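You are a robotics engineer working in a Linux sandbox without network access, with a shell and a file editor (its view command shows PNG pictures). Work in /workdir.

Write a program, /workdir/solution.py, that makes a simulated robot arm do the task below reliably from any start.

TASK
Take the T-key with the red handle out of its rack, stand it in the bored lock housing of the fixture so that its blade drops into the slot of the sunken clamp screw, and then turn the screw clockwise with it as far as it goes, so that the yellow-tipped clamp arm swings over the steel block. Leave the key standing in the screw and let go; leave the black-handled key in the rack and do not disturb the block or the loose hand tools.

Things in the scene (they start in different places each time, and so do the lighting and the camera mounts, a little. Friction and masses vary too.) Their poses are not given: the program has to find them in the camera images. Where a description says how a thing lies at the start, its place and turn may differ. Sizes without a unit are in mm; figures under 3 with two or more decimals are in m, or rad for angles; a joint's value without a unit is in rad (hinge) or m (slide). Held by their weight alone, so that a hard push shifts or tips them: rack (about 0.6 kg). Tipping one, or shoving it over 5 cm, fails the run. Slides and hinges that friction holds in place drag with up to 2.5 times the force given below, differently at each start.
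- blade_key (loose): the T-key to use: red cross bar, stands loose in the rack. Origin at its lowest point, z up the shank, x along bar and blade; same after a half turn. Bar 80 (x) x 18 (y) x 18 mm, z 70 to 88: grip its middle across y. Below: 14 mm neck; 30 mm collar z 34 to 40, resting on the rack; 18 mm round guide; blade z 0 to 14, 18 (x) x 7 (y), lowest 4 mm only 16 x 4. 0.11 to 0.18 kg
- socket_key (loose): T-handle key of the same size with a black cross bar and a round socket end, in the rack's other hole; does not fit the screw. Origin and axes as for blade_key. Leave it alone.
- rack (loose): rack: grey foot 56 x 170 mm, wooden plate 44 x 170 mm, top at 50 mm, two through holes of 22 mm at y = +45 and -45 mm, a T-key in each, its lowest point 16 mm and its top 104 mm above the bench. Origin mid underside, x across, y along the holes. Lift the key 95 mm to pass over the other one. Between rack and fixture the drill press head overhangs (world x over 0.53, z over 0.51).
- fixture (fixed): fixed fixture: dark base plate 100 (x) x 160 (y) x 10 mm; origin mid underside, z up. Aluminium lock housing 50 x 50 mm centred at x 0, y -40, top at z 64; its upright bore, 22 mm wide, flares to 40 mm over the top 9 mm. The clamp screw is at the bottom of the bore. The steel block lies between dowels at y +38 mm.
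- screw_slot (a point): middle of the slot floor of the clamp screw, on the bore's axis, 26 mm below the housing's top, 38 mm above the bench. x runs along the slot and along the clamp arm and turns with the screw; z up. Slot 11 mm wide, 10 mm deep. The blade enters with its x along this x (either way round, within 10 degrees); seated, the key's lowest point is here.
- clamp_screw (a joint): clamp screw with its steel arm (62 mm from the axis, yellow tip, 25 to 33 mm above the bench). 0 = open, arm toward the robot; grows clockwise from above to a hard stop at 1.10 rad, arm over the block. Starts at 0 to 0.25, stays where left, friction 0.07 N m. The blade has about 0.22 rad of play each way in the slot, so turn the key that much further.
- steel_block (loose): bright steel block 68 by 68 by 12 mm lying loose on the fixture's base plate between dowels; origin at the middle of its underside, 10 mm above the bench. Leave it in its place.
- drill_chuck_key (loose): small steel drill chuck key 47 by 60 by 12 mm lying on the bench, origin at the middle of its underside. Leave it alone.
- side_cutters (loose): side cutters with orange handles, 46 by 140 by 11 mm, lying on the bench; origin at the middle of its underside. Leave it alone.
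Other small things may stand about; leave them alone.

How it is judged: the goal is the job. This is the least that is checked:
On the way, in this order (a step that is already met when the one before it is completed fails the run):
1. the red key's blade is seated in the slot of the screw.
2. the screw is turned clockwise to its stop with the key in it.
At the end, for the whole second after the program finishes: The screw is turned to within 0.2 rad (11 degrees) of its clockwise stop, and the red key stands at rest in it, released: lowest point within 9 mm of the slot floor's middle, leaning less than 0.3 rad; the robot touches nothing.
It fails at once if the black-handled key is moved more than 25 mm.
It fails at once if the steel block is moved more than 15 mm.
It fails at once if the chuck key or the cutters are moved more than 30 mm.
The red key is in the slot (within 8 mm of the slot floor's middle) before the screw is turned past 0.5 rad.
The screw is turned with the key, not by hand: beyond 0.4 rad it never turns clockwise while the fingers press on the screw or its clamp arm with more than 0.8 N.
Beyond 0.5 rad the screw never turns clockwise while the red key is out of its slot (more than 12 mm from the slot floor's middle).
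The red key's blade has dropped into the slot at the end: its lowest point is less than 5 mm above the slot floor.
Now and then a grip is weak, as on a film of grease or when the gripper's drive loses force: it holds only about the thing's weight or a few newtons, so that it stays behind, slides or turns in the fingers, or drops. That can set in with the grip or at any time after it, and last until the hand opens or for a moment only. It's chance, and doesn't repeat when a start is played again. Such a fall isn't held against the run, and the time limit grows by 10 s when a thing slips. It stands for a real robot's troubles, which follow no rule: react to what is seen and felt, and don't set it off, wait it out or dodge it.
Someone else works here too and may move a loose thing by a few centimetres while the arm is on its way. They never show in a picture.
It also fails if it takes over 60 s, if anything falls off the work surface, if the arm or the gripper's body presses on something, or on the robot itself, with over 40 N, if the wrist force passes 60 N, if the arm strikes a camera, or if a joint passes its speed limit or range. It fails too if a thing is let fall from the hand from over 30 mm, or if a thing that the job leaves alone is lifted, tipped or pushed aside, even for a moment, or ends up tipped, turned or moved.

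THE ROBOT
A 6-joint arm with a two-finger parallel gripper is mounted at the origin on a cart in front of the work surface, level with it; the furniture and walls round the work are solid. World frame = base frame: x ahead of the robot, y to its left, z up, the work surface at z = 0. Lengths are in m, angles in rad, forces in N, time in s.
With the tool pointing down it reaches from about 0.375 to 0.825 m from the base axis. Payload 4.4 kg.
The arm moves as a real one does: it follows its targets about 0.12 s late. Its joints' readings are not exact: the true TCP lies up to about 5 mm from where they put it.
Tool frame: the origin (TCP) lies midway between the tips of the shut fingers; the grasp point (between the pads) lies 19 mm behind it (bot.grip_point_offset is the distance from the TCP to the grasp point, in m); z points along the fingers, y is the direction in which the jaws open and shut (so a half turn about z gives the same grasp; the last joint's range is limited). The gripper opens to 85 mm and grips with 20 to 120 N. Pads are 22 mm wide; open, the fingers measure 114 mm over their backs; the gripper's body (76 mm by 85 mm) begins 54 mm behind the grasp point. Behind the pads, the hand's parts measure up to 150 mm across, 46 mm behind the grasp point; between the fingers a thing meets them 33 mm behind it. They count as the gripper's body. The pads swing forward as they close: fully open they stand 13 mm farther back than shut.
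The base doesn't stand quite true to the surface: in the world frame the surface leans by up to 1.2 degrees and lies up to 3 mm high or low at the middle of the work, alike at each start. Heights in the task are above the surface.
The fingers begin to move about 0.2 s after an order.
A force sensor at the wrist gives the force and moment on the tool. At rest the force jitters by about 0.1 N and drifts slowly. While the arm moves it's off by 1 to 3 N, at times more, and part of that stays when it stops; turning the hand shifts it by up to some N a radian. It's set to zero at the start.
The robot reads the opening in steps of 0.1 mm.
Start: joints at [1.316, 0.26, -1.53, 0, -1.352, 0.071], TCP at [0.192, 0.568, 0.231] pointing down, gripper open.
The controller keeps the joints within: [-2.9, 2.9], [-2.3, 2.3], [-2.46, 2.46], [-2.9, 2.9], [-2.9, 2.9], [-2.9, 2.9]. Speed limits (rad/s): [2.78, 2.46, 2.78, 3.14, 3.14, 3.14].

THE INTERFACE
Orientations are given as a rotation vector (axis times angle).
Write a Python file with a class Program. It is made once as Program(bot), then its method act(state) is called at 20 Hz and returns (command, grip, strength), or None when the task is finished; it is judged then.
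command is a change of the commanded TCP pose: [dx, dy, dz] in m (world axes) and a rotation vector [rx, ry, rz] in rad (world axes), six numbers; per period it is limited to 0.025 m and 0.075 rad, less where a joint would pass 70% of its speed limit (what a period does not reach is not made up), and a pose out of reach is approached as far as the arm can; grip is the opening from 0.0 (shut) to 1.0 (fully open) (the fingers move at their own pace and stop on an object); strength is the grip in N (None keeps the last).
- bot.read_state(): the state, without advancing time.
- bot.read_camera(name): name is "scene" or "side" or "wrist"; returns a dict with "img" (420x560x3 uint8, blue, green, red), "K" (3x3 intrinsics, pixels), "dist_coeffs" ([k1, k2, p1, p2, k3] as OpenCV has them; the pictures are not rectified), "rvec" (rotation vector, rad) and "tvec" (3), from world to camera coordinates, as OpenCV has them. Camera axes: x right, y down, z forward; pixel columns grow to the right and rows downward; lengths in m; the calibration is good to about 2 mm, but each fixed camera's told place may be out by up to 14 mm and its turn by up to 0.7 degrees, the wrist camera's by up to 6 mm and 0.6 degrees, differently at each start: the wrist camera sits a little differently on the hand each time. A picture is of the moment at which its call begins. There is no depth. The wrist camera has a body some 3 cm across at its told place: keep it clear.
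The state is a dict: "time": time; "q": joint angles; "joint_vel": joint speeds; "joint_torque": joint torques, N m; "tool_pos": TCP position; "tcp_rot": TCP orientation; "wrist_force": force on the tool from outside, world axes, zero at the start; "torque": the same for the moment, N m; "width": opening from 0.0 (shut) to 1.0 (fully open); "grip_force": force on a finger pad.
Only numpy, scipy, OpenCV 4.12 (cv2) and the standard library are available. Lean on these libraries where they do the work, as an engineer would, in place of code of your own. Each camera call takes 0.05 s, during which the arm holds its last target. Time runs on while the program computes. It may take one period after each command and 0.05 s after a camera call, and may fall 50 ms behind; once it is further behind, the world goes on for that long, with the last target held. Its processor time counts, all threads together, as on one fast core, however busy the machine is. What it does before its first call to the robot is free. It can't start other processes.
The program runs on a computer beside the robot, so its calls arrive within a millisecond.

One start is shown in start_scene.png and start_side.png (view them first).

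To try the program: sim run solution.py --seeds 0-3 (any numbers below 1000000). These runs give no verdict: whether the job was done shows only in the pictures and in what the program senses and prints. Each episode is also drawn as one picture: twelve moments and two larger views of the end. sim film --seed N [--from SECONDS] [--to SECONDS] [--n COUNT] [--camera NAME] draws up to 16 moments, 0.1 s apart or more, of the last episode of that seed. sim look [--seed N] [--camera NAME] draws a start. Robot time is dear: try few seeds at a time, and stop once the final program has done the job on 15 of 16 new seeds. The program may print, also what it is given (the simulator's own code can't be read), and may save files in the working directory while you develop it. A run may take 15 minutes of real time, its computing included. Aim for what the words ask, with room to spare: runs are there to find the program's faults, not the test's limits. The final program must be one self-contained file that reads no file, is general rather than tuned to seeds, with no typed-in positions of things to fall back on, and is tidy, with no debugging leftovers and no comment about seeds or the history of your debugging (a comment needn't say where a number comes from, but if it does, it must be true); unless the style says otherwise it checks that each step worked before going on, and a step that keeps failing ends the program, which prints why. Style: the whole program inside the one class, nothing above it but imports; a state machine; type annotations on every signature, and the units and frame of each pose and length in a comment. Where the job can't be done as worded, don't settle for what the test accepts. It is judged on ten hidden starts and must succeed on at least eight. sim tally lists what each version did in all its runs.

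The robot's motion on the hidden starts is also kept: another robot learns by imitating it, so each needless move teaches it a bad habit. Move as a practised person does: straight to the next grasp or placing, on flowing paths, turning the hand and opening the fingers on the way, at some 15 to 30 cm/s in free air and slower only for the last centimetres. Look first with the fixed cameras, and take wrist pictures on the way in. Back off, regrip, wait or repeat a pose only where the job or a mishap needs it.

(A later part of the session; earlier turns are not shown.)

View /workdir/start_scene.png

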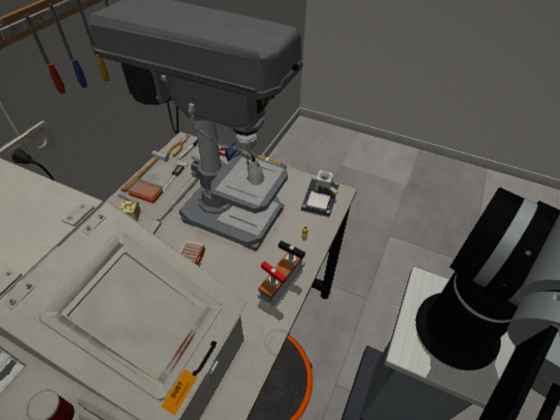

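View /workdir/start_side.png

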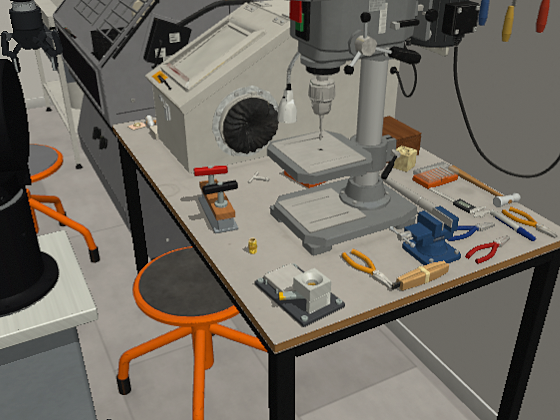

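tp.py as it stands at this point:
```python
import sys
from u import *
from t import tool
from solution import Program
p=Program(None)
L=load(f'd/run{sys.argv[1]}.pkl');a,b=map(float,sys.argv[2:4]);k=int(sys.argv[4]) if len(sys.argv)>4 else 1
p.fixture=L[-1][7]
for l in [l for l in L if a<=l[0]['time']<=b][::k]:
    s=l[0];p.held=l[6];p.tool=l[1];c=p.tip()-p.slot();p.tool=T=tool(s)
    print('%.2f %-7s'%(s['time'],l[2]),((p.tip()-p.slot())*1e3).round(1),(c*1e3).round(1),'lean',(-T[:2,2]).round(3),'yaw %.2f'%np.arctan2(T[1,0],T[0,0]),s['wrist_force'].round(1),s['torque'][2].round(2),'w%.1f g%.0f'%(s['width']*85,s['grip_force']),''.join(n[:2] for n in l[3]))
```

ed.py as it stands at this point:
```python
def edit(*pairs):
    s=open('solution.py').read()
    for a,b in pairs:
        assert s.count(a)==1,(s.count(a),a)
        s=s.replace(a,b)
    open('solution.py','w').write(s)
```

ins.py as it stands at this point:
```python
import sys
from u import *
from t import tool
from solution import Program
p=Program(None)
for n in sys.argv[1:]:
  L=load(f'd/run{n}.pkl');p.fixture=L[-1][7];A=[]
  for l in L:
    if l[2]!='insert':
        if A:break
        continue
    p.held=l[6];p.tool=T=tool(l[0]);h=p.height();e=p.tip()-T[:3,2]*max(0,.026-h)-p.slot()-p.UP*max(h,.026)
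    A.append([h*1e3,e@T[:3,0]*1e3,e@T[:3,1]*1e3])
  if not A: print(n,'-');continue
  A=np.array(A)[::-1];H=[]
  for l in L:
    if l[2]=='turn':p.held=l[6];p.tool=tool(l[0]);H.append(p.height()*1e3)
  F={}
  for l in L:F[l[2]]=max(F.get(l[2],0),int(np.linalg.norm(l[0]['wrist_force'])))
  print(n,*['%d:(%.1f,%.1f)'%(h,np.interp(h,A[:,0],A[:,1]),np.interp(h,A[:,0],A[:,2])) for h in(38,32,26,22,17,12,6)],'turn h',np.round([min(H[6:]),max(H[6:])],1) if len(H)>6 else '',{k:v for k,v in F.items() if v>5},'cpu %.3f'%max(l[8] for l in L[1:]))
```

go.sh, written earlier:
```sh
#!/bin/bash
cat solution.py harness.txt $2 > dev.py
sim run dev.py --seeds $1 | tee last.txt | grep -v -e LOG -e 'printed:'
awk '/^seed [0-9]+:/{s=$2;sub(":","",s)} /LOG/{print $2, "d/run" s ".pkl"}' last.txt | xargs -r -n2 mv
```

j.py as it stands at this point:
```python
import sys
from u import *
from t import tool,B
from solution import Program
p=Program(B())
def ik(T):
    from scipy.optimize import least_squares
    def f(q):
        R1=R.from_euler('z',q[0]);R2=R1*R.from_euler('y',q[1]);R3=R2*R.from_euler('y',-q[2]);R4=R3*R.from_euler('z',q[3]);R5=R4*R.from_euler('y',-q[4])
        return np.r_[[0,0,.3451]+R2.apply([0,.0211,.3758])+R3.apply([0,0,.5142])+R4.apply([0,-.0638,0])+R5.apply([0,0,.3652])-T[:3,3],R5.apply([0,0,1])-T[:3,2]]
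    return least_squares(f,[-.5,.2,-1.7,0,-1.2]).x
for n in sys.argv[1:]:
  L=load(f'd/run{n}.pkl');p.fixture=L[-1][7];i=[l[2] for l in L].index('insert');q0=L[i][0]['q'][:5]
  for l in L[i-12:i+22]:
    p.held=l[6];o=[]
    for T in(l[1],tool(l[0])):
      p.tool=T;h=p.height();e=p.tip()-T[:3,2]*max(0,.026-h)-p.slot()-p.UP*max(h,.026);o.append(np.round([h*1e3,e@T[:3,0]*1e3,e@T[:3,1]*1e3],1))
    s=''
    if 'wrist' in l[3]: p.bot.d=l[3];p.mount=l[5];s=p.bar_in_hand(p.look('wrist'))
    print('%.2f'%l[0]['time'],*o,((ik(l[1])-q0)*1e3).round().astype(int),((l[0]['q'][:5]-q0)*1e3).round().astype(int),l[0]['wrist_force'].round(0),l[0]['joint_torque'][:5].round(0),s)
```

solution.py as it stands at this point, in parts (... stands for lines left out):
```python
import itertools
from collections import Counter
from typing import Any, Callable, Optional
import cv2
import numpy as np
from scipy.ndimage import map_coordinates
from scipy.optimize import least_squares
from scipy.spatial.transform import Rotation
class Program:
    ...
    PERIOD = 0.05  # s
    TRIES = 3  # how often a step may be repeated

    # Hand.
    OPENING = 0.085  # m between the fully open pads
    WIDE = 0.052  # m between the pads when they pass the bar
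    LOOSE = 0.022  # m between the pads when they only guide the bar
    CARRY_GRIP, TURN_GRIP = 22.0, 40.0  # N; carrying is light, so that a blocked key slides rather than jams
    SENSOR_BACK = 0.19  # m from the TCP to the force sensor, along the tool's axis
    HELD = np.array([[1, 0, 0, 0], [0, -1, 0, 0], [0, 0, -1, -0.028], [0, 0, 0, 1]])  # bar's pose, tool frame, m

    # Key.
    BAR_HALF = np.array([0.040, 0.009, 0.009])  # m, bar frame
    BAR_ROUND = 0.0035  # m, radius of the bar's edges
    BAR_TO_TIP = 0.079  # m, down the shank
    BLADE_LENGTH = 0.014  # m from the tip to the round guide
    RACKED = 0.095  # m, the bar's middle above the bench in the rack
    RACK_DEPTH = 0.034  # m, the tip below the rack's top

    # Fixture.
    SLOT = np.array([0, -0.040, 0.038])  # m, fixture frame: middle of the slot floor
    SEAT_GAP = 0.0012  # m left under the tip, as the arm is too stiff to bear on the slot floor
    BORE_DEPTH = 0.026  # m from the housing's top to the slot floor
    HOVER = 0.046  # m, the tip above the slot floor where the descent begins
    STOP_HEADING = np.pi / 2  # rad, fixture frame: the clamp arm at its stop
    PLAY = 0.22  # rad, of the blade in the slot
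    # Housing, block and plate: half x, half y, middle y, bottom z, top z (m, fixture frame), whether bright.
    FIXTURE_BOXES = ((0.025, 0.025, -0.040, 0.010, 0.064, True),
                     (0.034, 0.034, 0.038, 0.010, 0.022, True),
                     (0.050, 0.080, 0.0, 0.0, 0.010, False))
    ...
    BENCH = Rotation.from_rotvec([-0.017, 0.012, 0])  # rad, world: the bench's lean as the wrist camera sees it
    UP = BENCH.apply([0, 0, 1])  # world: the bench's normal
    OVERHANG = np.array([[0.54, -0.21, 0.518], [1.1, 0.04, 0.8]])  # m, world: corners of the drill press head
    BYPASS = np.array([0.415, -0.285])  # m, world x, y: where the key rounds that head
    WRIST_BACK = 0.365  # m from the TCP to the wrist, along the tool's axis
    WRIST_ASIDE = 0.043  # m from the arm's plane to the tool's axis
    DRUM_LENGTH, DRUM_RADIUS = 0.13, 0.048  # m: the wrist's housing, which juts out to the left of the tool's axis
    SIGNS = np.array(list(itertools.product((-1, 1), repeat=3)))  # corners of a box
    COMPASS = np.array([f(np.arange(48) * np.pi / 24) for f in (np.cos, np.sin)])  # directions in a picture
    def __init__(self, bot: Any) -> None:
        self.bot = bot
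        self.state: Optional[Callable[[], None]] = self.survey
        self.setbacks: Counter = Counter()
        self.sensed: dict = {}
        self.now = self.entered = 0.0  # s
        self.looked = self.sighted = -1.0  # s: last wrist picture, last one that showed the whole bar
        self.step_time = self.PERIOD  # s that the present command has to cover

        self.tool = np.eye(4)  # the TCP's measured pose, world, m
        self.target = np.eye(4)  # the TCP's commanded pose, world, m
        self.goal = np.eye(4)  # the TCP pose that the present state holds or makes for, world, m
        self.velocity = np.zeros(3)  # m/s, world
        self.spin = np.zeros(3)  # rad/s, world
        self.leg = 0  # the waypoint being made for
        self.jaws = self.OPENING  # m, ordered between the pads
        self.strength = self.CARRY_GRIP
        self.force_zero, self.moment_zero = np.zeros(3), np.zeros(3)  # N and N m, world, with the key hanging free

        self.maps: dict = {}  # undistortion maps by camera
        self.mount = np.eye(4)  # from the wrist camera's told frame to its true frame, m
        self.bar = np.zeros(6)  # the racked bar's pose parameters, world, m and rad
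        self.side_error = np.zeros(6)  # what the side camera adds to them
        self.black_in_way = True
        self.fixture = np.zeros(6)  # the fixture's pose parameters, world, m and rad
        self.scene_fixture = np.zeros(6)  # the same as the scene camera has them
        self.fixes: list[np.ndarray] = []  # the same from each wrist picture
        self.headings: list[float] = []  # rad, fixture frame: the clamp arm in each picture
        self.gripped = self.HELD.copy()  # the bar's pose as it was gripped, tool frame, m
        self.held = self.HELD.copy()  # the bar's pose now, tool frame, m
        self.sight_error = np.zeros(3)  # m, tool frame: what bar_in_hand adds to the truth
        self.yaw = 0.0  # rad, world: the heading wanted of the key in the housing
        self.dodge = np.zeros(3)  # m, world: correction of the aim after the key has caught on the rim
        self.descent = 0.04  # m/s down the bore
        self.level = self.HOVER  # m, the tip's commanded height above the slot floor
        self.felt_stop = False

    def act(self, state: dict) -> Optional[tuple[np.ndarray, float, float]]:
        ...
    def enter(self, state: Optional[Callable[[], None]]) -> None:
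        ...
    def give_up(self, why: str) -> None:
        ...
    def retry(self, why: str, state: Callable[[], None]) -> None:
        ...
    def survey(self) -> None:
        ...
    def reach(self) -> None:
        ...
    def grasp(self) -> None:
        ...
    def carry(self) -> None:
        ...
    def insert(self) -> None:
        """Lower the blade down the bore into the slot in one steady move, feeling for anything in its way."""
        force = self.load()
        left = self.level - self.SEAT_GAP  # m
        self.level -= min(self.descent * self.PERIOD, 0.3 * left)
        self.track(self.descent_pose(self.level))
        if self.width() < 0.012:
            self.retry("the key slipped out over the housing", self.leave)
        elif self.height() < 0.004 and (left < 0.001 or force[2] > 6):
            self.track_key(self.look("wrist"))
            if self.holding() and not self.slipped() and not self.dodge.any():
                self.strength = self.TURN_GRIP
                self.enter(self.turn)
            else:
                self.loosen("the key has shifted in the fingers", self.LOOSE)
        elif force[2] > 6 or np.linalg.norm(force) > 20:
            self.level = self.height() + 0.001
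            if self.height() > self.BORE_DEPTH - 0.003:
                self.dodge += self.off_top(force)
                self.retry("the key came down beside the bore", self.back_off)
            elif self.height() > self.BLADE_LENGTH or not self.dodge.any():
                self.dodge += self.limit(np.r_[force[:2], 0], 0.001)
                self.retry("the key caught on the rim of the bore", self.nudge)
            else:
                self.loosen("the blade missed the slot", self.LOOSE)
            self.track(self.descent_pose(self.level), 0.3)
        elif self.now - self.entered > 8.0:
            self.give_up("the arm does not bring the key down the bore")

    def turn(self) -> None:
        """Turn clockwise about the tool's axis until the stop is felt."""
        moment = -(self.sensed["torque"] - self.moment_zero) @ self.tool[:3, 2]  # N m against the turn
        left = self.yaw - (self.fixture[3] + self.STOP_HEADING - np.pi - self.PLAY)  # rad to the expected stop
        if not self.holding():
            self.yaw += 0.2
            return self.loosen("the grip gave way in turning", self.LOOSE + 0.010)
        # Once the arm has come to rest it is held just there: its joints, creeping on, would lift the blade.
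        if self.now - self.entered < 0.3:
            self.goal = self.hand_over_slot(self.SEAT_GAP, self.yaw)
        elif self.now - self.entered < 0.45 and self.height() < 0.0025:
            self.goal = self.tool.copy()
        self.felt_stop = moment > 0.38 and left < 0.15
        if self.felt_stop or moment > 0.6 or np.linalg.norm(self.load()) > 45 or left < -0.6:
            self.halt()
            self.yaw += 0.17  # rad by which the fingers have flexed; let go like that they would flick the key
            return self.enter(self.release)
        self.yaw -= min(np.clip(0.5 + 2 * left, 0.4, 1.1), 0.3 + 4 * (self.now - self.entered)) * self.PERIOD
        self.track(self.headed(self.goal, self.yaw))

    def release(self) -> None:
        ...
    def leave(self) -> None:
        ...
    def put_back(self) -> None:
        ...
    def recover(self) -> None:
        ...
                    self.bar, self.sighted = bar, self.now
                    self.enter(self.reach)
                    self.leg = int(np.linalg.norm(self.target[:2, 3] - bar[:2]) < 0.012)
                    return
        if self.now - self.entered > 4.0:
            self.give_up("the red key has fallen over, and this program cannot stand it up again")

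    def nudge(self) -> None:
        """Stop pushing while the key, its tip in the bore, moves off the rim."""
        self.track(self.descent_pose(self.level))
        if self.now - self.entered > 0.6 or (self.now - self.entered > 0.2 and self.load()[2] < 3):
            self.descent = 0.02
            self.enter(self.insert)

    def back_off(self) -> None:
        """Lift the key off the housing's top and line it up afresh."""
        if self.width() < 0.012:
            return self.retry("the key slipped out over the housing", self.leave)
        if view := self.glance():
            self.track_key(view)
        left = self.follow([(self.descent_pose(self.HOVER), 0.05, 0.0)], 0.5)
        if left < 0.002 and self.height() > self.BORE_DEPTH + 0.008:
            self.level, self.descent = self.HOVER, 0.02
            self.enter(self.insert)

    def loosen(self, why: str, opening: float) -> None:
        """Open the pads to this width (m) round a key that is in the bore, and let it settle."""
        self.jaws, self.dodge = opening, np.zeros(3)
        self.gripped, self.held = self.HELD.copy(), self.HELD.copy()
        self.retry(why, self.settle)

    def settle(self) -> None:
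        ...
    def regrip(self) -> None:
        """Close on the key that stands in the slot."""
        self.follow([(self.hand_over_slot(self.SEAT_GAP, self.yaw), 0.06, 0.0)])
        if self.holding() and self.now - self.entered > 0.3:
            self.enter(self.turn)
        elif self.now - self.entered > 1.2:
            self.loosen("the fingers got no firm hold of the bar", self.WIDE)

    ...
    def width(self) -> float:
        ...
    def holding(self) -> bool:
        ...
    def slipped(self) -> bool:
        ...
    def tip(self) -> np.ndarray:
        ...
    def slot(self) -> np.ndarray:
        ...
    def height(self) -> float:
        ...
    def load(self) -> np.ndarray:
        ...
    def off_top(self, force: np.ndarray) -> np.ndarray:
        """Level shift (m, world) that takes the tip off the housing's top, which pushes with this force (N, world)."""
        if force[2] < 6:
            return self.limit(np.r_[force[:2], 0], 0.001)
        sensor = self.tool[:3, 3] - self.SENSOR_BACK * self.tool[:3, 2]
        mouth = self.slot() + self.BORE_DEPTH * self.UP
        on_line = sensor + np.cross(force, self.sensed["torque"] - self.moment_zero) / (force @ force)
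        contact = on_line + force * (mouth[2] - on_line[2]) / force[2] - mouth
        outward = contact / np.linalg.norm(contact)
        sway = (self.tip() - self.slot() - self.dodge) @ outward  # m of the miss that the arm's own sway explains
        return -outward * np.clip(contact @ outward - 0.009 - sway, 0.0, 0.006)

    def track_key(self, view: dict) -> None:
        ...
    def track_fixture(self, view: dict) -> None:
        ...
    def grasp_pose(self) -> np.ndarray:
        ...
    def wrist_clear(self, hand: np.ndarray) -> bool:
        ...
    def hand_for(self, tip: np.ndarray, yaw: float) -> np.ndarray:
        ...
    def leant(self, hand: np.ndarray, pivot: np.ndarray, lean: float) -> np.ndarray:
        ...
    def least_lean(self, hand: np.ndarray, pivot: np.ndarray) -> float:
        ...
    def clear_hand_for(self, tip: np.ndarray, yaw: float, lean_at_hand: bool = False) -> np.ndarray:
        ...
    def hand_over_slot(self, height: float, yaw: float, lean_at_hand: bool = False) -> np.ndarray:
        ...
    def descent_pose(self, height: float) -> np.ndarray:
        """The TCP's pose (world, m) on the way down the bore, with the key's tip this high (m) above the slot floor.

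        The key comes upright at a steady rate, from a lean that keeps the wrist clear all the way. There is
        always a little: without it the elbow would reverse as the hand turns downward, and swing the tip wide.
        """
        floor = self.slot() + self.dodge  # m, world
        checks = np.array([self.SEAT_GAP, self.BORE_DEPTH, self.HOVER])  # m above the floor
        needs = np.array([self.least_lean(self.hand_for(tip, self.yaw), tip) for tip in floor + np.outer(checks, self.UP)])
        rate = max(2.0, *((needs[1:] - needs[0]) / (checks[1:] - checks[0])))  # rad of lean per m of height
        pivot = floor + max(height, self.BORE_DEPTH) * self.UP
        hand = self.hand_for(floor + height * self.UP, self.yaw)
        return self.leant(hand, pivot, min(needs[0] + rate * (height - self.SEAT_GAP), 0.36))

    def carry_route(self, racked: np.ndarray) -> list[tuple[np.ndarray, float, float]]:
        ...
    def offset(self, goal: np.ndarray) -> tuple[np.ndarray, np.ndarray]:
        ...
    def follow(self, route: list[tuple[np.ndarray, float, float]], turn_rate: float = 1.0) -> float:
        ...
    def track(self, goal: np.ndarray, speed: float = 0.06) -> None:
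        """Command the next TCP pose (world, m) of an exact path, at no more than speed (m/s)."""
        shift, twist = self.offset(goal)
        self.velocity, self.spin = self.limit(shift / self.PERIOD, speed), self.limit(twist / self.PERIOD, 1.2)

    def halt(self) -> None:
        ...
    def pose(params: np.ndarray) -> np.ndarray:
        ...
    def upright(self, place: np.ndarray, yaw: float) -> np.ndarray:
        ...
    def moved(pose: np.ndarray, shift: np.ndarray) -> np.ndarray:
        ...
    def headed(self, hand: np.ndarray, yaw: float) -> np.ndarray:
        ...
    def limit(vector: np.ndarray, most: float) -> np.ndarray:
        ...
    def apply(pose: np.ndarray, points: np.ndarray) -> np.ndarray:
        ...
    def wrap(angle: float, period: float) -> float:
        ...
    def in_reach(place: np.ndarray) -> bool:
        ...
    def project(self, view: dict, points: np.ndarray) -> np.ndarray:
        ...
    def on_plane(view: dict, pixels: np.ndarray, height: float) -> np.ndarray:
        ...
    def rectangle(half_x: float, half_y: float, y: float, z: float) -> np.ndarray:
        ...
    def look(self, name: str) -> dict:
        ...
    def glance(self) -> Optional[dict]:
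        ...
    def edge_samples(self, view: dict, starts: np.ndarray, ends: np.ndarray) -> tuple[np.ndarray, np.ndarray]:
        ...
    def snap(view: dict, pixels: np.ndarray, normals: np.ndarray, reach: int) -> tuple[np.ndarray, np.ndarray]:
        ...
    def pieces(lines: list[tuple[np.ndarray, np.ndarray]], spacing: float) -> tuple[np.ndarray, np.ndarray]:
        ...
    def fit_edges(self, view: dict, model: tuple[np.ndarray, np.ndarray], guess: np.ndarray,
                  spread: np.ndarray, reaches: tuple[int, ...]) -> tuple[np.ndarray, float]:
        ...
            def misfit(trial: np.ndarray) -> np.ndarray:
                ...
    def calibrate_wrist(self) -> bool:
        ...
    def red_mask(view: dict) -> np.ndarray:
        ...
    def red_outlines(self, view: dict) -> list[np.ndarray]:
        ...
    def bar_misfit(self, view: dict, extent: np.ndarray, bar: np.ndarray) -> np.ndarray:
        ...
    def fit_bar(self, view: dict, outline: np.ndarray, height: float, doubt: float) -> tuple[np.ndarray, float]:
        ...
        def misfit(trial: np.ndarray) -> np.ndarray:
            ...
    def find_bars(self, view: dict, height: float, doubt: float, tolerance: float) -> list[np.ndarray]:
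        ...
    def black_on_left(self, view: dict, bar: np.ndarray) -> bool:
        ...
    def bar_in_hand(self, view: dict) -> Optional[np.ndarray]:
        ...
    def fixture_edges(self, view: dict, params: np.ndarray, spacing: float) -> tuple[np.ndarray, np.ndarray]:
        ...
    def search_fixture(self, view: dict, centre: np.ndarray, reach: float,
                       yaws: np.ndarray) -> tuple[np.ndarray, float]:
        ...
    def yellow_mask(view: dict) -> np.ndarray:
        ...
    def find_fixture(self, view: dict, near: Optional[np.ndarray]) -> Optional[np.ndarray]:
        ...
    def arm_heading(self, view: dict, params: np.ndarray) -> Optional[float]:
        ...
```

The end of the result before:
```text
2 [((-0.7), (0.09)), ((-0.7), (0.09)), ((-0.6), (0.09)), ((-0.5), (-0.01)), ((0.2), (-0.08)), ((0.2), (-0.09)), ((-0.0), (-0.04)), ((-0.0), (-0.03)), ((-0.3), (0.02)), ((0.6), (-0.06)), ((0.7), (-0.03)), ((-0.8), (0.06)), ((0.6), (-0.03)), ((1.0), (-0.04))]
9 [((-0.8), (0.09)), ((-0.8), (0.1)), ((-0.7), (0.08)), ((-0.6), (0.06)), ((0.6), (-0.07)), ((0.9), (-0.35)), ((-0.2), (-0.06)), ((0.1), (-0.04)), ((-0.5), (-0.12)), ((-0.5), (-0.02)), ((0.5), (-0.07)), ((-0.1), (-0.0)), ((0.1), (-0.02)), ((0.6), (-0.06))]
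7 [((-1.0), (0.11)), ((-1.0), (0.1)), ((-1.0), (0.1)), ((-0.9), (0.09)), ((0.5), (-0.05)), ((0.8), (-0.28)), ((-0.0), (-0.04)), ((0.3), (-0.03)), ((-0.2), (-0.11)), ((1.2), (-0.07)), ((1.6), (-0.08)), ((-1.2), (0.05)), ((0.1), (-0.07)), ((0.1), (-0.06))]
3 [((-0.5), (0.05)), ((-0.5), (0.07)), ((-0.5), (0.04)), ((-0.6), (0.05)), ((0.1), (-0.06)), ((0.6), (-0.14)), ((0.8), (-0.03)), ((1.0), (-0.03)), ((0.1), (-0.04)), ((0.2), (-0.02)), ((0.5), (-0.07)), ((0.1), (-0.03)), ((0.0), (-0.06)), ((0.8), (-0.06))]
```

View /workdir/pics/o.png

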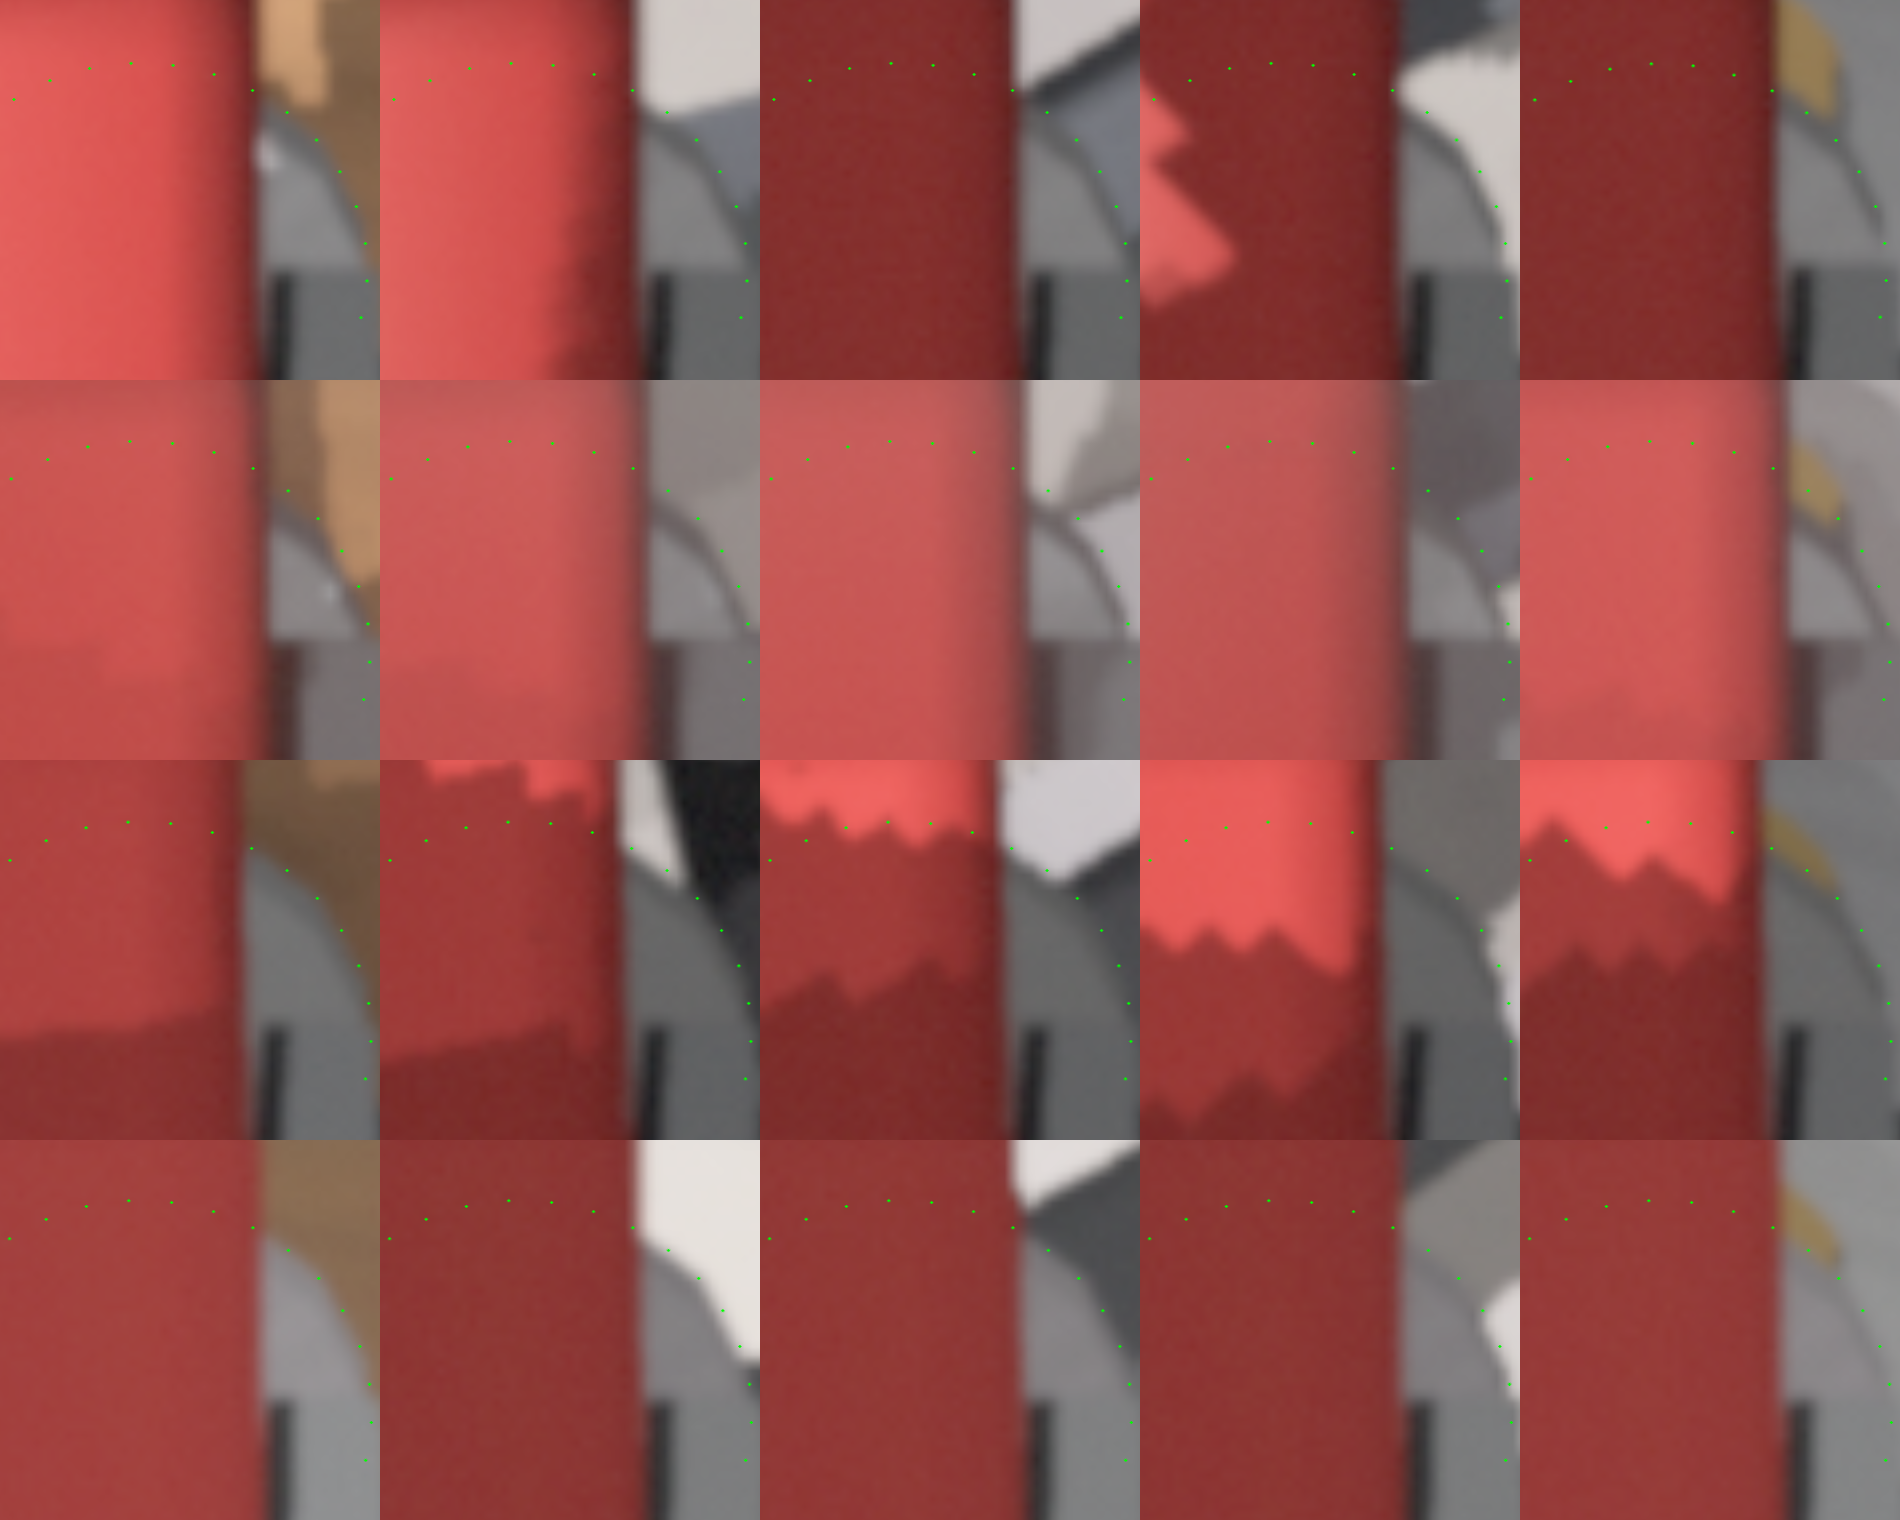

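```bash
cd /workdir; sed -i "s/L\[i-12:i+22\]/L[i+17:i+36]/" j.py; python3 j.py 1 7 | cut -c1-150; python3 tp.py 9 9.1 10.5
```

```text
8.15 [ 8.  0. -0.] [15.8  0.8 -0.4] [ 104  273  251 -184 -203] [  91  225  209 -161 -166] [-2. -0. -1.] [23. -2. 68. -8. -6.] 
8.20 [ 6.  0. -0.] [13.3  0.5 -0.4] [ 108  288  265 -190 -216] [  96  241  222 -169 -178] [-1.  1. -2.] [23. -8. 69. -8. -6.] 
8.25 [ 4.6  0.  -0. ] [10.9  0.2 -0.4] [ 111  298  275 -195 -225] [ 100  256  236 -176 -190] [-2.  0. -1.] [ 23. -13.  69.  -8.  -7.] 
8.30 [ 3.6  0.  -0. ] [ 8.5 -0.  -0.4] [ 113  306  282 -199 -231] [ 104  271  249 -183 -202] [-1.  1. -1.] [ 21. -24.  66.  -8.  -7.] 
8.35 [ 2.8 -0.   0. ] [ 6.3  0.1 -0.4] [ 114  311  286 -201 -235] [ 108  285  262 -189 -213] [-2. -1. -0.] [ 18. -53.  55.  -7.  -6.] 
8.40 [ 2.4  0.  -0. ] [ 4.2  0.4 -0.4] [ 115  314  290 -202 -238] [ 111  298  274 -195 -222] [-2. -2. -0.] [ 17. -83.  45.  -6.  -6.] 
8.45 [ 2. -0.  0.] [ 2.3  0.4 -0.4] [ 115  317  292 -204 -241] [ 113  308  282 -198 -229] [-3. -2. -1.] [  19. -101.   41.   -6.   -6.] 
8.50 [ 1.8 -0.  -0. ] [ 0.9  0.1 -0.4] [ 116  319  294 -204 -242] [ 114  315  288 -201 -234] [-2. -2. -1.] [  21. -103.   44.   -6.   -6.] [ 0.0011  0
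8.60 [1.2 0.  0. ] [ 0.9  0.2 -0.2] [ 117  323  298 -206 -246] [ 116  319  293 -204 -239] [-2. -1. -2.] [ 21. -64.  47.  -7.  -6.] 
8.65 [1.2 0.  0. ] [ 1.1 -0.  -0.2] [ 117  323  298 -206 -246] [ 116  319  293 -204 -240] [-2. -1. -1.] [ 24. -53.  58.  -7.  -7.] 
8.70 [1.2 0.  0. ] [ 1.2 -0.5 -0.2] [ 117  323  298 -206 -246] [ 116  319  293 -205 -242] [-1. -1. -2.] [ 24. -32.  66.  -7.  -7.] 
8.75 [1.2 0.  0. ] [ 1.7 -0.6 -0.1] [ 117  323  298 -206 -246] [ 117  319  294 -205 -244] [-1. -1. -2.] [ 22. -31.  62.  -7.  -6.] 
8.80 [ 2.3 -0.3 -0. ] [ 2.3 -0.2 -0.1] [ 117  319  295 -206 -245] [ 117  319  295 -206 -245] [-2. -2. -2.] [ 22. -32.  58.  -7.  -6.] 
8.85 [ 2.3 -0.3 -0. ] [ 2.6  0.1 -0. ] [ 117  319  295 -206 -245] [ 117  319  296 -207 -245] [-3. -3. -1.] [ 23. -41.  55.  -6.  -6.] 
8.90 [ 2.3 -0.3 -0. ] [2.7 0.1 0.1] [ 117  319  295 -206 -245] [ 117  319  296 -207 -246] [-5. -4. -2.] [ 25. -62.  50.  -6.  -6.] 
8.95 [ 2.3 -0.3  0. ] [2.7 0.1 0.3] [ 117  319  295 -206 -245] [ 117  319  296 -208 -246] [-6. -4. -2.] [ 25. -65.  49.  -6.  -5.] 
9.00 [ 2.3 -0.3  0. ] [2.7 0.1 0.4] [ 117  319  295 -206 -245] [ 117  319  296 -208 -246] [-6. -4. -2.] [ 25. -64.  48.  -5.  -5.] 
9.05 [ 2.3 -0.3  0.1] [2.7 0.1 0.4] [ 117  319  295 -206 -245] [ 117  319  296 -208 -246] [-6. -3. -2.] [ 26. -63.  48.  -5.  -5.] 
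9.10 [ 2.3 -0.3  0.1] [2.7 0.1 0.5] [ 117  319  295 -206 -245] [ 117  319  296 -208 -246] [-6. -4. -2.] [ 26. -63.  48.  -5.  -5.] 
7.75 [ 8. -0.  0.] [14.4  0.3 -0.5] [ 25 119  56 -43   2] [ 22 101  47 -36   4] [-0.  0. -2.] [ 22. -21.  62.  -8.   3.] 
7.80 [ 6.  0. -0.] [12.4  0.4 -0.5] [ 27 125  58 -45   1] [ 23 106  50 -38   4] [ 0.  0. -1.] [ 22. -20.  62.  -8.   2.] 
7.85 [4.6 0.  0. ] [10.5  0.6 -0.5] [ 28 129  60 -47   1] [ 25 112  52 -40   4] [ 0.  0. -2.] [ 22. -19.  62.  -8.   1.] 
7.90 [ 3.6 -0.  -0. ] [ 8.7  0.7 -0.5] [ 28 132  61 -48   1] [ 26 117  55 -43   4] [-0. -0. -1.] [ 22. -21.  61.  -8.   0.] 
7.95 [ 2.8 -0.   0. ] [ 6.8  0.9 -0.6] [ 29 134  62 -49   1] [ 27 123  57 -45   4] [-0. -0. -1.] [ 21. -31.  59.  -8.  -1.] 
8.00 [ 2.4  0.  -0. ] [ 5.1  0.9 -0.7] [ 29 135  63 -49   1] [ 28 127  59 -47   4] [-0. -0. -1.] [ 20. -43.  57.  -8.  -2.] 
8.05 [2. 0. 0.] [ 3.6  0.8 -0.7] [ 29 136  63 -50   1] [ 29 131  61 -48   4] [-0. -0. -1.] [ 20. -51.  57.  -8.  -3.] 
8.10 [ 1.8 -0.  -0. ] [ 2.5  0.7 -0.7] [ 29 137  64 -50   1] [ 29 134  62 -49   4] [-0. -0. -2.] [ 20. -53.  57.  -8.  -4.] [ 0.0012  0.     -0.0302]
8.20 [1.2 0.  0. ] [ 1.7  0.7 -0.6] [ 30 139  64 -51   0] [ 30 136  62 -50   4] [-0. -0. -2.] [ 21. -45.  59.  -8.  -6.] 
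8.25 [1.2 0.  0. ] [ 1.7  0.7 -0.5] [ 30 139  64 -51   0] [ 30 136  62 -50   4] [-0. -1. -2.] [ 22. -42.  60.  -8.  -7.] 
8.30 [1.2 0.  0. ] [ 1.8  0.8 -0.5] [ 30 139  64 -51   0] [ 30 136  63 -50   4] [-0. -1. -2.] [ 23. -34.  61.  -8.  -7.] 
8.35 [1.2 0.  0. ] [ 1.9  1.  -0.5] [ 30 139  64 -51   0] [ 30 136  63 -51   4] [ 1. -1. -2.] [ 22. -33.  60.  -8.  -7.] 
8.40 [ 2.1  1.1 -0.8] [ 2.1  1.2 -0.6] [ 30 136  63 -51   4] [ 30 136  63 -51   4] [-1. -0. -2.] [ 22. -33.  59.  -8.  -7.] 
8.45 [ 2.2  1.1 -0.9] [ 2.2  1.3 -0.7] [ 30 136  63 -51   4] [ 30 136  63 -51   4] [-0.  0. -2.] [ 22. -39.  58.  -8.  -7.] 
8.50 [ 2.2  1.1 -1. ] [ 2.2  1.2 -0.8] [ 31 136  63 -51   4] [ 31 136  63 -51   4] [-0. -0. -1.] [ 23. -55.  54.  -8.  -5.] 
8.55 [ 2.2  1.  -1. ] [ 2.2  1.2 -0.9] [ 31 136  63 -51   4] [ 31 136  63 -51   4] [-2. -1. -1.] [ 22. -56.  54.  -7.  -3.] 
8.60 [ 2.2  1.  -1.1] [ 2.2  1.2 -0.9] [ 31 136  63 -51   4] [ 31 136  63 -52   4] [-2. -2. -1.] [ 23. -55.  54.  -7.  -3.] 
8.65 [ 2.2  0.9 -1.1] [ 2.3  1.2 -0.9] [ 31 136  63 -51   4] [ 31 136  63 -52   4] [-0. -2. -2.] [ 23. -55.  54.  -7.  -3.] 
8.70 [ 2.2  0.8 -1.2] [ 2.3  1.1 -1. ] [ 31 136  63 -51   4] [ 31 136  63 -52   4] [-0. -3. -3.] [ 23. -54.  54.  -7.  -3.] 
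9.10 insert  [0.3 0.7 2.9] [-0.8  0.5  1.8] lean [0.003 0.017] yaw -0.41 [-0.7 -0.6 -1.8] 0.0 w17.6 g25 wr
9.20 settle  [-0.8  1.1  1. ] [-0.8  0.5  1.8] lean [0.009 0.016] yaw -0.41 [-0.5 -0.3 -1.5] 0.02 w17.6 g25 
9.25 settle  [-1.1  1.1  0.8] [-0.8  0.5  1.8] lean [0.01  0.016] yaw -0.41 [-0.5 -0.7 -1.3] 0.0 w17.6 g25 
9.30 settle  [-1.2  1.1  0.8] [-0.8  0.5  1.8] lean [0.01  0.016] yaw -0.41 [-0.3 -0.7 -1.3] 0.01 w17.6 g25 
9.35 settle  [-1.2  1.1  0.8] [-0.8  0.5  1.8] lean [0.01  0.016] yaw -0.41 [-0.2 -0.5 -1.4] 0.01 w17.6 g25 
9.40 settle  [-1.2  1.1  0.8] [-0.4  0.3  1.5] lean [0.01  0.016] yaw -0.41 [-0.4 -0.4 -0. ] -0.0 w21.7 g0 
9.45 settle  [-1.2  1.1  0.8] [-0.2  0.1  1.4] lean [0.01  0.016] yaw -0.41 [-0.4 -0.4 -0. ] 0.0 w22.0 g0 
9.50 settle  [-1.4  1.2  0.8] [-0.1  0.1  1.3] lean [0.01  0.016] yaw -0.41 [-0.6 -0.5 -0.2] 0.01 w22.0 g0 
9.55 settle  [-1.4  1.2  1.2] [-0.   0.   1.2] lean [0.011 0.016] yaw -0.41 [-0.3 -0.4 -0.3] 0.01 w22.0 g0 
9.60 settle  [-0.9  0.5  2. ] [-0.   0.   1.2] lean [0.01  0.017] yaw -0.41 [-1.  -0.4 -0.2] 0.01 w22.0 g0 
9.65 settle  [-0.1 -0.2  2.9] [0.  0.  1.2] lean [0.009 0.018] yaw -0.41 [-0.6 -0.5 -0.1] 0.01 w22.0 g0 wr
9.75 regrip  [ 1.1 -0.6  3.9] [0.  0.  1.2] lean [0.008 0.019] yaw -0.41 [-0.6 -0.5  0.1] 0.02 w22.0 g0 
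9.80 regrip  [ 1.3 -0.4  4. ] [0.  0.  1.2] lean [0.008 0.019] yaw -0.41 [-0.6 -0.5  0.1] 0.01 w22.0 g0 
9.85 regrip  [ 1.4 -0.3  4. ] [0.  0.  1.2] lean [0.008 0.019] yaw -0.41 [-0.5 -0.5  0.1] 0.01 w22.0 g0 
9.90 regrip  [ 1.4 -0.1  3.9] [0.  0.  1.2] lean [0.008 0.019] yaw -0.41 [-0.4 -0.4  0.2] 0.01 w22.0 g0 
9.95 regrip  [ 1.3 -0.1  3.6] [0.  0.  1.2] lean [0.008 0.019] yaw -0.41 [-0.1 -0.5 10.2] 0.04 w17.4 g41 
10.00 regrip  [ 1.3 -0.1  3.5] [0.  0.  1.2] lean [0.008 0.019] yaw -0.41 [-0.  -0.5 24.1] 0.02 w17.4 g42 
10.05 turn    [ 1.4 -0.2  3.5] [0.  0.  1.2] lean [0.008 0.019] yaw -0.41 [-1.2 -0.2 18.1] 0.03 w17.4 g42 
10.10 turn    [ 1.6 -0.2  3.6] [0.  0.  1.2] lean [0.008 0.019] yaw -0.41 [-1.9 -0.1 13.2] 0.01 w17.4 g41 
10.15 turn    [ 1.6 -0.2  3.6] [0.  0.  1.2] lean [0.008 0.019] yaw -0.42 [-1.8 -0.2 14. ] 0.03 w17.4 g41 
10.20 turn    [ 1.6 -0.2  3.6] [0.  0.  1.2] lean [0.008 0.019] yaw -0.44 [-0.7 -0.3 14.7] 0.03 w17.4 g41 
10.25 turn    [ 1.6 -0.2  3.6] [0.  0.  1.2] lean [0.008 0.019] yaw -0.47 [-0.2 -0.5 14.2] 0.03 w17.4 g41 
10.30 turn    [ 1.6 -0.3  3.6] [0.  0.  1.2] lean [0.008 0.019] yaw -0.52 [-0.3 -2.2 13.6] 0.05 w17.4 g41 
10.35 turn    [ 1.4 -0.6  3.6] [0.  0.  1.2] lean [0.009 0.02 ] yaw -0.56 [-2.  -2.9 10.4] 0.04 w17.4 g41 
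10.40 turn    [ 1.3 -0.8  3.6] [0.  0.  1.2] lean [0.009 0.02 ] yaw -0.62 [-3.  -4.   9.5] 0.07 w17.4 g41 
10.45 turn    [ 1.2 -0.9  3.7] [0.  0.  1.2] lean [0.009 0.021] yaw -0.67 [-5.9 -5.3  8.3] 0.08 w17.4 g41 
10.50 turn    [ 1.1 -1.1  3.7] [0.  0.  1.2] lean [0.009 0.021] yaw -0.73 [-7.1 -6.3  7. ] 0.1 w17.4 g42
```

```bash
cd /workdir; python3 - <<'E'
from ed import edit
s=open('solution.py').read()
def between(a,b): return s[s.index(a):s.index(b)]
edit(
(between('    def nudge(','    def loosen('),'''    def nudge(self) -> None:
        """Stop pushing while the key moves off the rim of the bore, then go on slowly."""
        if view := self.glance():
            self.track_key(view)
        self.track(self.descent_pose(self.level))
        waited = self.now - self.entered
        sway = self.BENCH.inv().apply(self.tip() - self.slot() - self.dodge)[:2]  # m, the tip off its aim
        if waited > 1.0 or (waited > 0.2 and self.load()[2] < 3 and np.linalg.norm(sway) < 0.0015):
            self.descent = 0.02
            self.enter(self.insert)

'''),
('''                self.retry("the key came down beside the bore", self.back_off)''','''                self.level = self.BORE_DEPTH + 0.005
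                self.retry("the key came down beside the bore", self.nudge)'''),
("np.clip(contact @ outward - 0.009 - sway, 0.0, 0.006)","np.clip(0.0035 - sway, 0.0, 0.0035)"),
("self.limit(shift / self.PERIOD, speed), self.limit(twist / self.PERIOD, 1.2)","self.limit(shift / self.step_time, speed), self.limit(twist / self.step_time, 1.4)"),
(between("        # Once the arm has come to rest","        self.felt_stop = moment"),'''        # Once the key is deep enough the arm is held just there: its joints, creeping on, would lift the blade.
        if not self.parked:
            self.parked = self.height() < 0.002
            self.goal = self.tool.copy() if self.parked else self.descent_pose(self.SEAT_GAP)
'''),
('''                self.strength = self.TURN_GRIP
                self.enter(self.turn)''','''                self.strength, self.parked = self.TURN_GRIP, False
                self.enter(self.turn)'''),
('''self.now - self.entered > 0.3:
            self.enter(self.turn)''','''self.now - self.entered > 0.3:
            self.goal, self.parked = self.tool.copy(), True
            self.enter(self.turn)'''),
("        self.felt_stop = False","        self.parked = False  # whether the hand's place for turning is fixed\n        self.felt_stop = False"),
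("SEAT_GAP = 0.0012","SEAT_GAP = 0.0008"),("22.0, 40.0","20.0, 40.0"),("rate = max(2.0,","rate = max(3.5,"),
('''There is
        always a little: without it the elbow would reverse as the hand turns downward, and swing the tip wide.''','''There is
        always some: with less, elbow or wrist would stick as it reverses near the bore, and swing the tip wide.'''),
)
E
./go.sh 10-15 | grep -v -e drawn -e reach -e ' grasp' -e leave; python3 ins.py 10 11 12 13 14 15
```

```text
seed 10: ran (12.66 s, 0.16 s of it while the program computed)
  peaks (forces smoothed over 0.04 s; joint_speed as a share of its limit): {'wrist_N': 9.53, 'joint_speed': 0.35}
    3.51 carry [0.472  0.1313 0.0624] w17.7 (array([0.4729, 0.1316, 0.0906, 0.1115]), array([  0.5,   0. , -28.2]), array([ 1.2,  0. , -2.7]))
    7.21 insert [ 0.491  -0.3333  0.1384] w17.7 (array([ 0.5055, -0.3375,  0.0418]), 6, array([2.5 , 2.49, 2.49, 2.5 , 2.51]))
    8.46 turn [ 0.5058 -0.3359  0.0943] w17.7 (array([0.3, 0.5, 1.8]), 1.15, array([-1.2, -0. ,  0.7]), -0.01, array([0., 0., 0.]))
    10.26 release [ 0.5057 -0.336   0.0936] w17.4 (array([-0.6,  0.2,  1.1]), -0.05, array([ 8.3, -1.1,  1.2]), 0.42, array([0., 0., 0.]))
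    Done: the screw is at its stop and the key stands in it.
    11.26 None [ 0.5094 -0.337   0.1315] w52.0 ([array([ 0.7,  0.7, -0.7])], 1.5814461658363261)
seed 11: ran (12.56 s, 0.16 s of it while the program computed)
  peaks (forces smoothed over 0.04 s; joint_speed as a share of its limit): {'wrist_N': 11.81, 'joint_speed': 0.35}
    4.11 carry [ 0.5044 -0.0245  0.064 ] w17.6 (array([ 0.505 , -0.0244,  0.0924, -0.339 ]), array([  0.4,   0. , -28.4]), array([ 1. ,  0. , -3.7]))
    6.86 insert [ 0.4718 -0.3177  0.1391] w17.6 (array([ 0.489 , -0.3227,  0.0416]), 3, array([2.64, 2.68, 2.67]))
    8.11 turn [ 0.4894 -0.3211  0.0941] w17.6 (array([0.4, 0.5, 1.8]), 1.32, array([ 0.3, -0.3,  0.4]), -0.0, array([0., 0., 0.]))
    10.21 release [ 0.4894 -0.3209  0.0933] w17.4 (array([-0.4,  0.6,  1.1]), -0.11, array([10.4, -6.7,  0.5]), 0.48, array([0., 0., 0.]))
    Done: the screw is at its stop and the key stands in it.
    11.16 None [ 0.4918 -0.3217  0.1282] w52.0 ([array([-3.3,  4. , -0.2])], 1.5682710604597796)
seed 12: ran (12.17 s, 0.17 s of it while the program computed)
  peaks (forces smoothed over 0.04 s; joint_speed as a share of its limit): {'wrist_N': 8.71, 'joint_speed': 0.35}
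    3.92 carry [0.4638 0.0115 0.0649] w17.6 (array([0.4642, 0.0116, 0.0927, 0.0202]), array([  0. ,   0. , -27.8]), array([ 1.4,  0. , -3. ]))
    6.62 insert [ 0.4534 -0.3099  0.1447] w17.6 (array([ 0.47  , -0.316 ,  0.0421]), 5, array([2.6 , 2.59, 2.6 , 2.6 , 2.71]))
    7.88 turn [ 0.4708 -0.3146  0.0954] w17.6 (array([0.4, 0.5, 2.1]), 1.25, array([ 0.5, -0. , -0.5]), 0.02, array([0., 0., 0.]))
    9.82 release [ 0.4704 -0.3147  0.0945] w17.4 (array([-0.1,  0.3,  1.2]), -0.07, array([ 8.2, -0.6, -1. ]), 0.5, array([0., 0., 0.]))
    Done: the screw is at its stop and the key stands in it.
    10.78 None [ 0.473  -0.3149  0.1309] w52.0 ([array([ 0.4,  1.3, -1.6])], 1.5690037211091399)
seed 13: ran (17.05 s, 0.15 s of it while the program computed)
  peaks (forces smoothed over 0.04 s; joint_speed as a share of its limit): {'wrist_N': 13.91, 'joint_speed': 0.35}
    3.95 carry [0.4952 0.0061 0.065 ] w17.7 (array([0.4955, 0.0062, 0.0928, 0.0455]), array([ -0.1,   0. , -27.8]), array([ 1. ,  0. , -2.9]))
    Trying again: the key slipped out of the fingers.
    4.75 recover [0.4958 0.0058 0.1166] w4.6 
    6.60 carry [0.494  0.0058 0.0662] w17.6 (array([0.4939, 0.0058, 0.0931, 0.0474]), array([ -0.4,   0. , -26.9]), array([ 0.5,  0. , -2.3]))
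    Trying again: the key slips as it is lifted.
    6.95 put_back [0.4936 0.0057 0.0662] w17.8 
    7.00 recover [0.4917 0.0055 0.0664] w17.8 
    8.60 carry [0.4917 0.0055 0.063 ] w17.6 (array([0.4938, 0.0064, 0.093 , 0.0498]), array([  1.6,   0. , -30.1]), array([ 1. ,  0. , -2.8]))
    11.50 insert [ 0.4832 -0.3217  0.1368] w17.6 (array([ 0.4992, -0.326 ,  0.0423]), 5, array([2.54, 2.55, 2.56, 2.57]))
    12.75 turn [ 0.4987 -0.3234  0.093 ] w17.6 (array([0.3, 0.6, 1.8]), 1.2, array([-0.5,  0.4,  0.5]), -0.02, array([0., 0., 0.]))
    14.70 release [ 0.499  -0.3237  0.0925] w17.4 (array([-1.6,  0. ,  1.4]), -0.09, array([10. , -6.8, -6.2]), 0.46, array([0., 0., 0.]))
    Done: the screw is at its stop and the key stands in it.
    15.65 None [ 0.5019 -0.3247  0.1284] w52.0 ([array([-0.9, -0.3, -1.2])], 1.5795612900461922)
seed 14: ran (15.17 s, 0.17 s of it while the program computed)
  peaks (forces smoothed over 0.04 s; joint_speed as a share of its limit): {'wrist_N': 20.8, 'joint_speed': 0.35}
    3.48 carry [0.468  0.1479 0.0612] w17.7 (array([ 0.4686,  0.1482,  0.0893, -0.1806]), array([  0.3,   0. , -28.1]), array([ 0.9,  0. , -3.4]))
    7.08 insert [ 0.4754 -0.2884  0.1387] w17.7 (array([ 0.4971, -0.2901,  0.0417]), 7, array([2.63, 2.67, 2.66, 2.65, 2.66, 2.62]))
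    Trying again: the key caught on the rim of the bore.
    7.88 nudge [ 0.4942 -0.2885  0.1112] w17.7 
    8.72 insert [ 0.4932 -0.2884  0.114 ] w17.7 (array([ 0.4971, -0.2901,  0.0417]), 7, array([2.63, 2.67, 2.66, 2.65, 2.66, 2.62]))
    Trying again: the key has shifted in the fingers.
    9.82 settle [ 0.4967 -0.2884  0.0953] w17.7 (array([-0.5,  0.8,  2.5]), 1.31, array([-0.2, -0.6,  0.9]), 0.01, array([0., 0., 0.]))
    10.38 regrip [ 0.4976 -0.2892  0.0954] w22.0 (array([0.1, 0. , 2.7]), 1.31, array([-0.5,  0.1,  2.5]), 0.01, array([0., 0., 0.]))
    10.68 turn [ 0.4985 -0.2891  0.0951] w17.4 (array([0.9, 0. , 2.4]), 1.31, array([-0. , -0.3, 14.2]), 0.0, array([0., 0., 0.]))
    12.68 release [ 0.4983 -0.289   0.0951] w17.4 (array([0.6, 0.1, 2.4]), -0.08, array([-3.3,  0.3,  4.7]), 0.41, array([0., 0., 0.]))
    Done: the screw is at its stop and the key stands in it.
    13.78 None [ 0.5003 -0.2878  0.129 ] w52.0 ([array([-1.2,  0.5, -1.1])], 1.581479236296941)
seed 15: ran (12.5 s, 0.15 s of it while the program computed)
  peaks (forces smoothed over 0.04 s; joint_speed as a share of its limit): {'wrist_N': 12.49, 'joint_speed': 0.35}
    3.55 carry [0.4854 0.1285 0.0619] w17.6 (array([ 0.4858,  0.1286,  0.0897, -0.0706]), array([  0.1,   0. , -27.8]), array([ 1. ,  0. , -3.3]))
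    7.00 insert [ 0.461  -0.3049  0.1409] w17.6 (array([ 0.4802, -0.3087,  0.0403]), 3, array([2.43, 2.46, 2.49]))
    8.25 turn [ 0.4808 -0.3072  0.0934] w17.6 (array([0.4, 0.6, 1.9]), 1.11, array([ 0.6,  0.1, -0.5]), 0.0, array([0., 0., 0.]))
    10.05 release [ 0.4807 -0.307   0.0925] w17.4 (array([-0. ,  0.8,  1.1]), -0.06, array([11.1, -0.7, -0.9]), 0.44, array([0., 0., 0.]))
    Done: the screw is at its stop and the key stands in it.
    11.10 None [ 0.4836 -0.3072  0.1303] w52.0 ([array([1.6, 1.5, 1.4])], 1.5778396241700006)
6 run
10 38:(1.9,-2.0) 32:(0.8,-1.4) 26:(0.2,-0.8) 22:(-0.0,-0.6) 17:(0.1,-0.5) 12:(0.0,-0.4) 6:(-0.0,-0.4) turn h [0.9 1.1] {'turn': 9, 'release': 9} cpu 0.031
11 38:(3.2,-2.4) 32:(1.3,-1.6) 26:(0.3,-0.9) 22:(0.2,-0.7) 17:(0.2,-0.7) 12:(0.0,-0.5) 6:(-0.1,-0.5) turn h [1.  1.1] {'turn': 12, 'release': 12} cpu 0.028
12 38:(-1.1,-0.2) 32:(1.4,-0.9) 26:(1.3,-0.9) 22:(0.7,-0.6) 17:(-0.0,-0.5) 12:(-0.2,-0.4) 6:(0.0,-0.4) turn h [1.1 1.2] {'turn': 8, 'release': 8} cpu 0.029
13 38:(2.1,-2.2) 32:(1.0,-1.5) 26:(0.1,-0.9) 22:(-0.1,-0.6) 17:(-0.0,-0.4) 12:(-0.1,-0.3) 6:(-0.1,-0.4) turn h [0.9 1.4] {'turn': 15, 'release': 14} cpu 0.030
14 38:(2.4,-1.1) 32:(1.5,-0.8) 26:(0.4,-0.6) 22:(0.1,-0.5) 17:(0.3,-0.4) 12:(0.3,-0.4) 6:(0.3,-0.4) turn h [2.3 2.4] {'insert': 15, 'regrip': 11, 'turn': 25} cpu 0.030
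15 38:(0.2,-2.1) 32:(1.4,-1.8) 26:(0.7,-1.1) 22:(0.4,-0.8) 17:(0.2,-0.6) 12:(-0.0,-0.4) 6:(-0.1,-0.4) turn h [1.  1.1] {'turn': 12, 'release': 10} cpu 0.032
```

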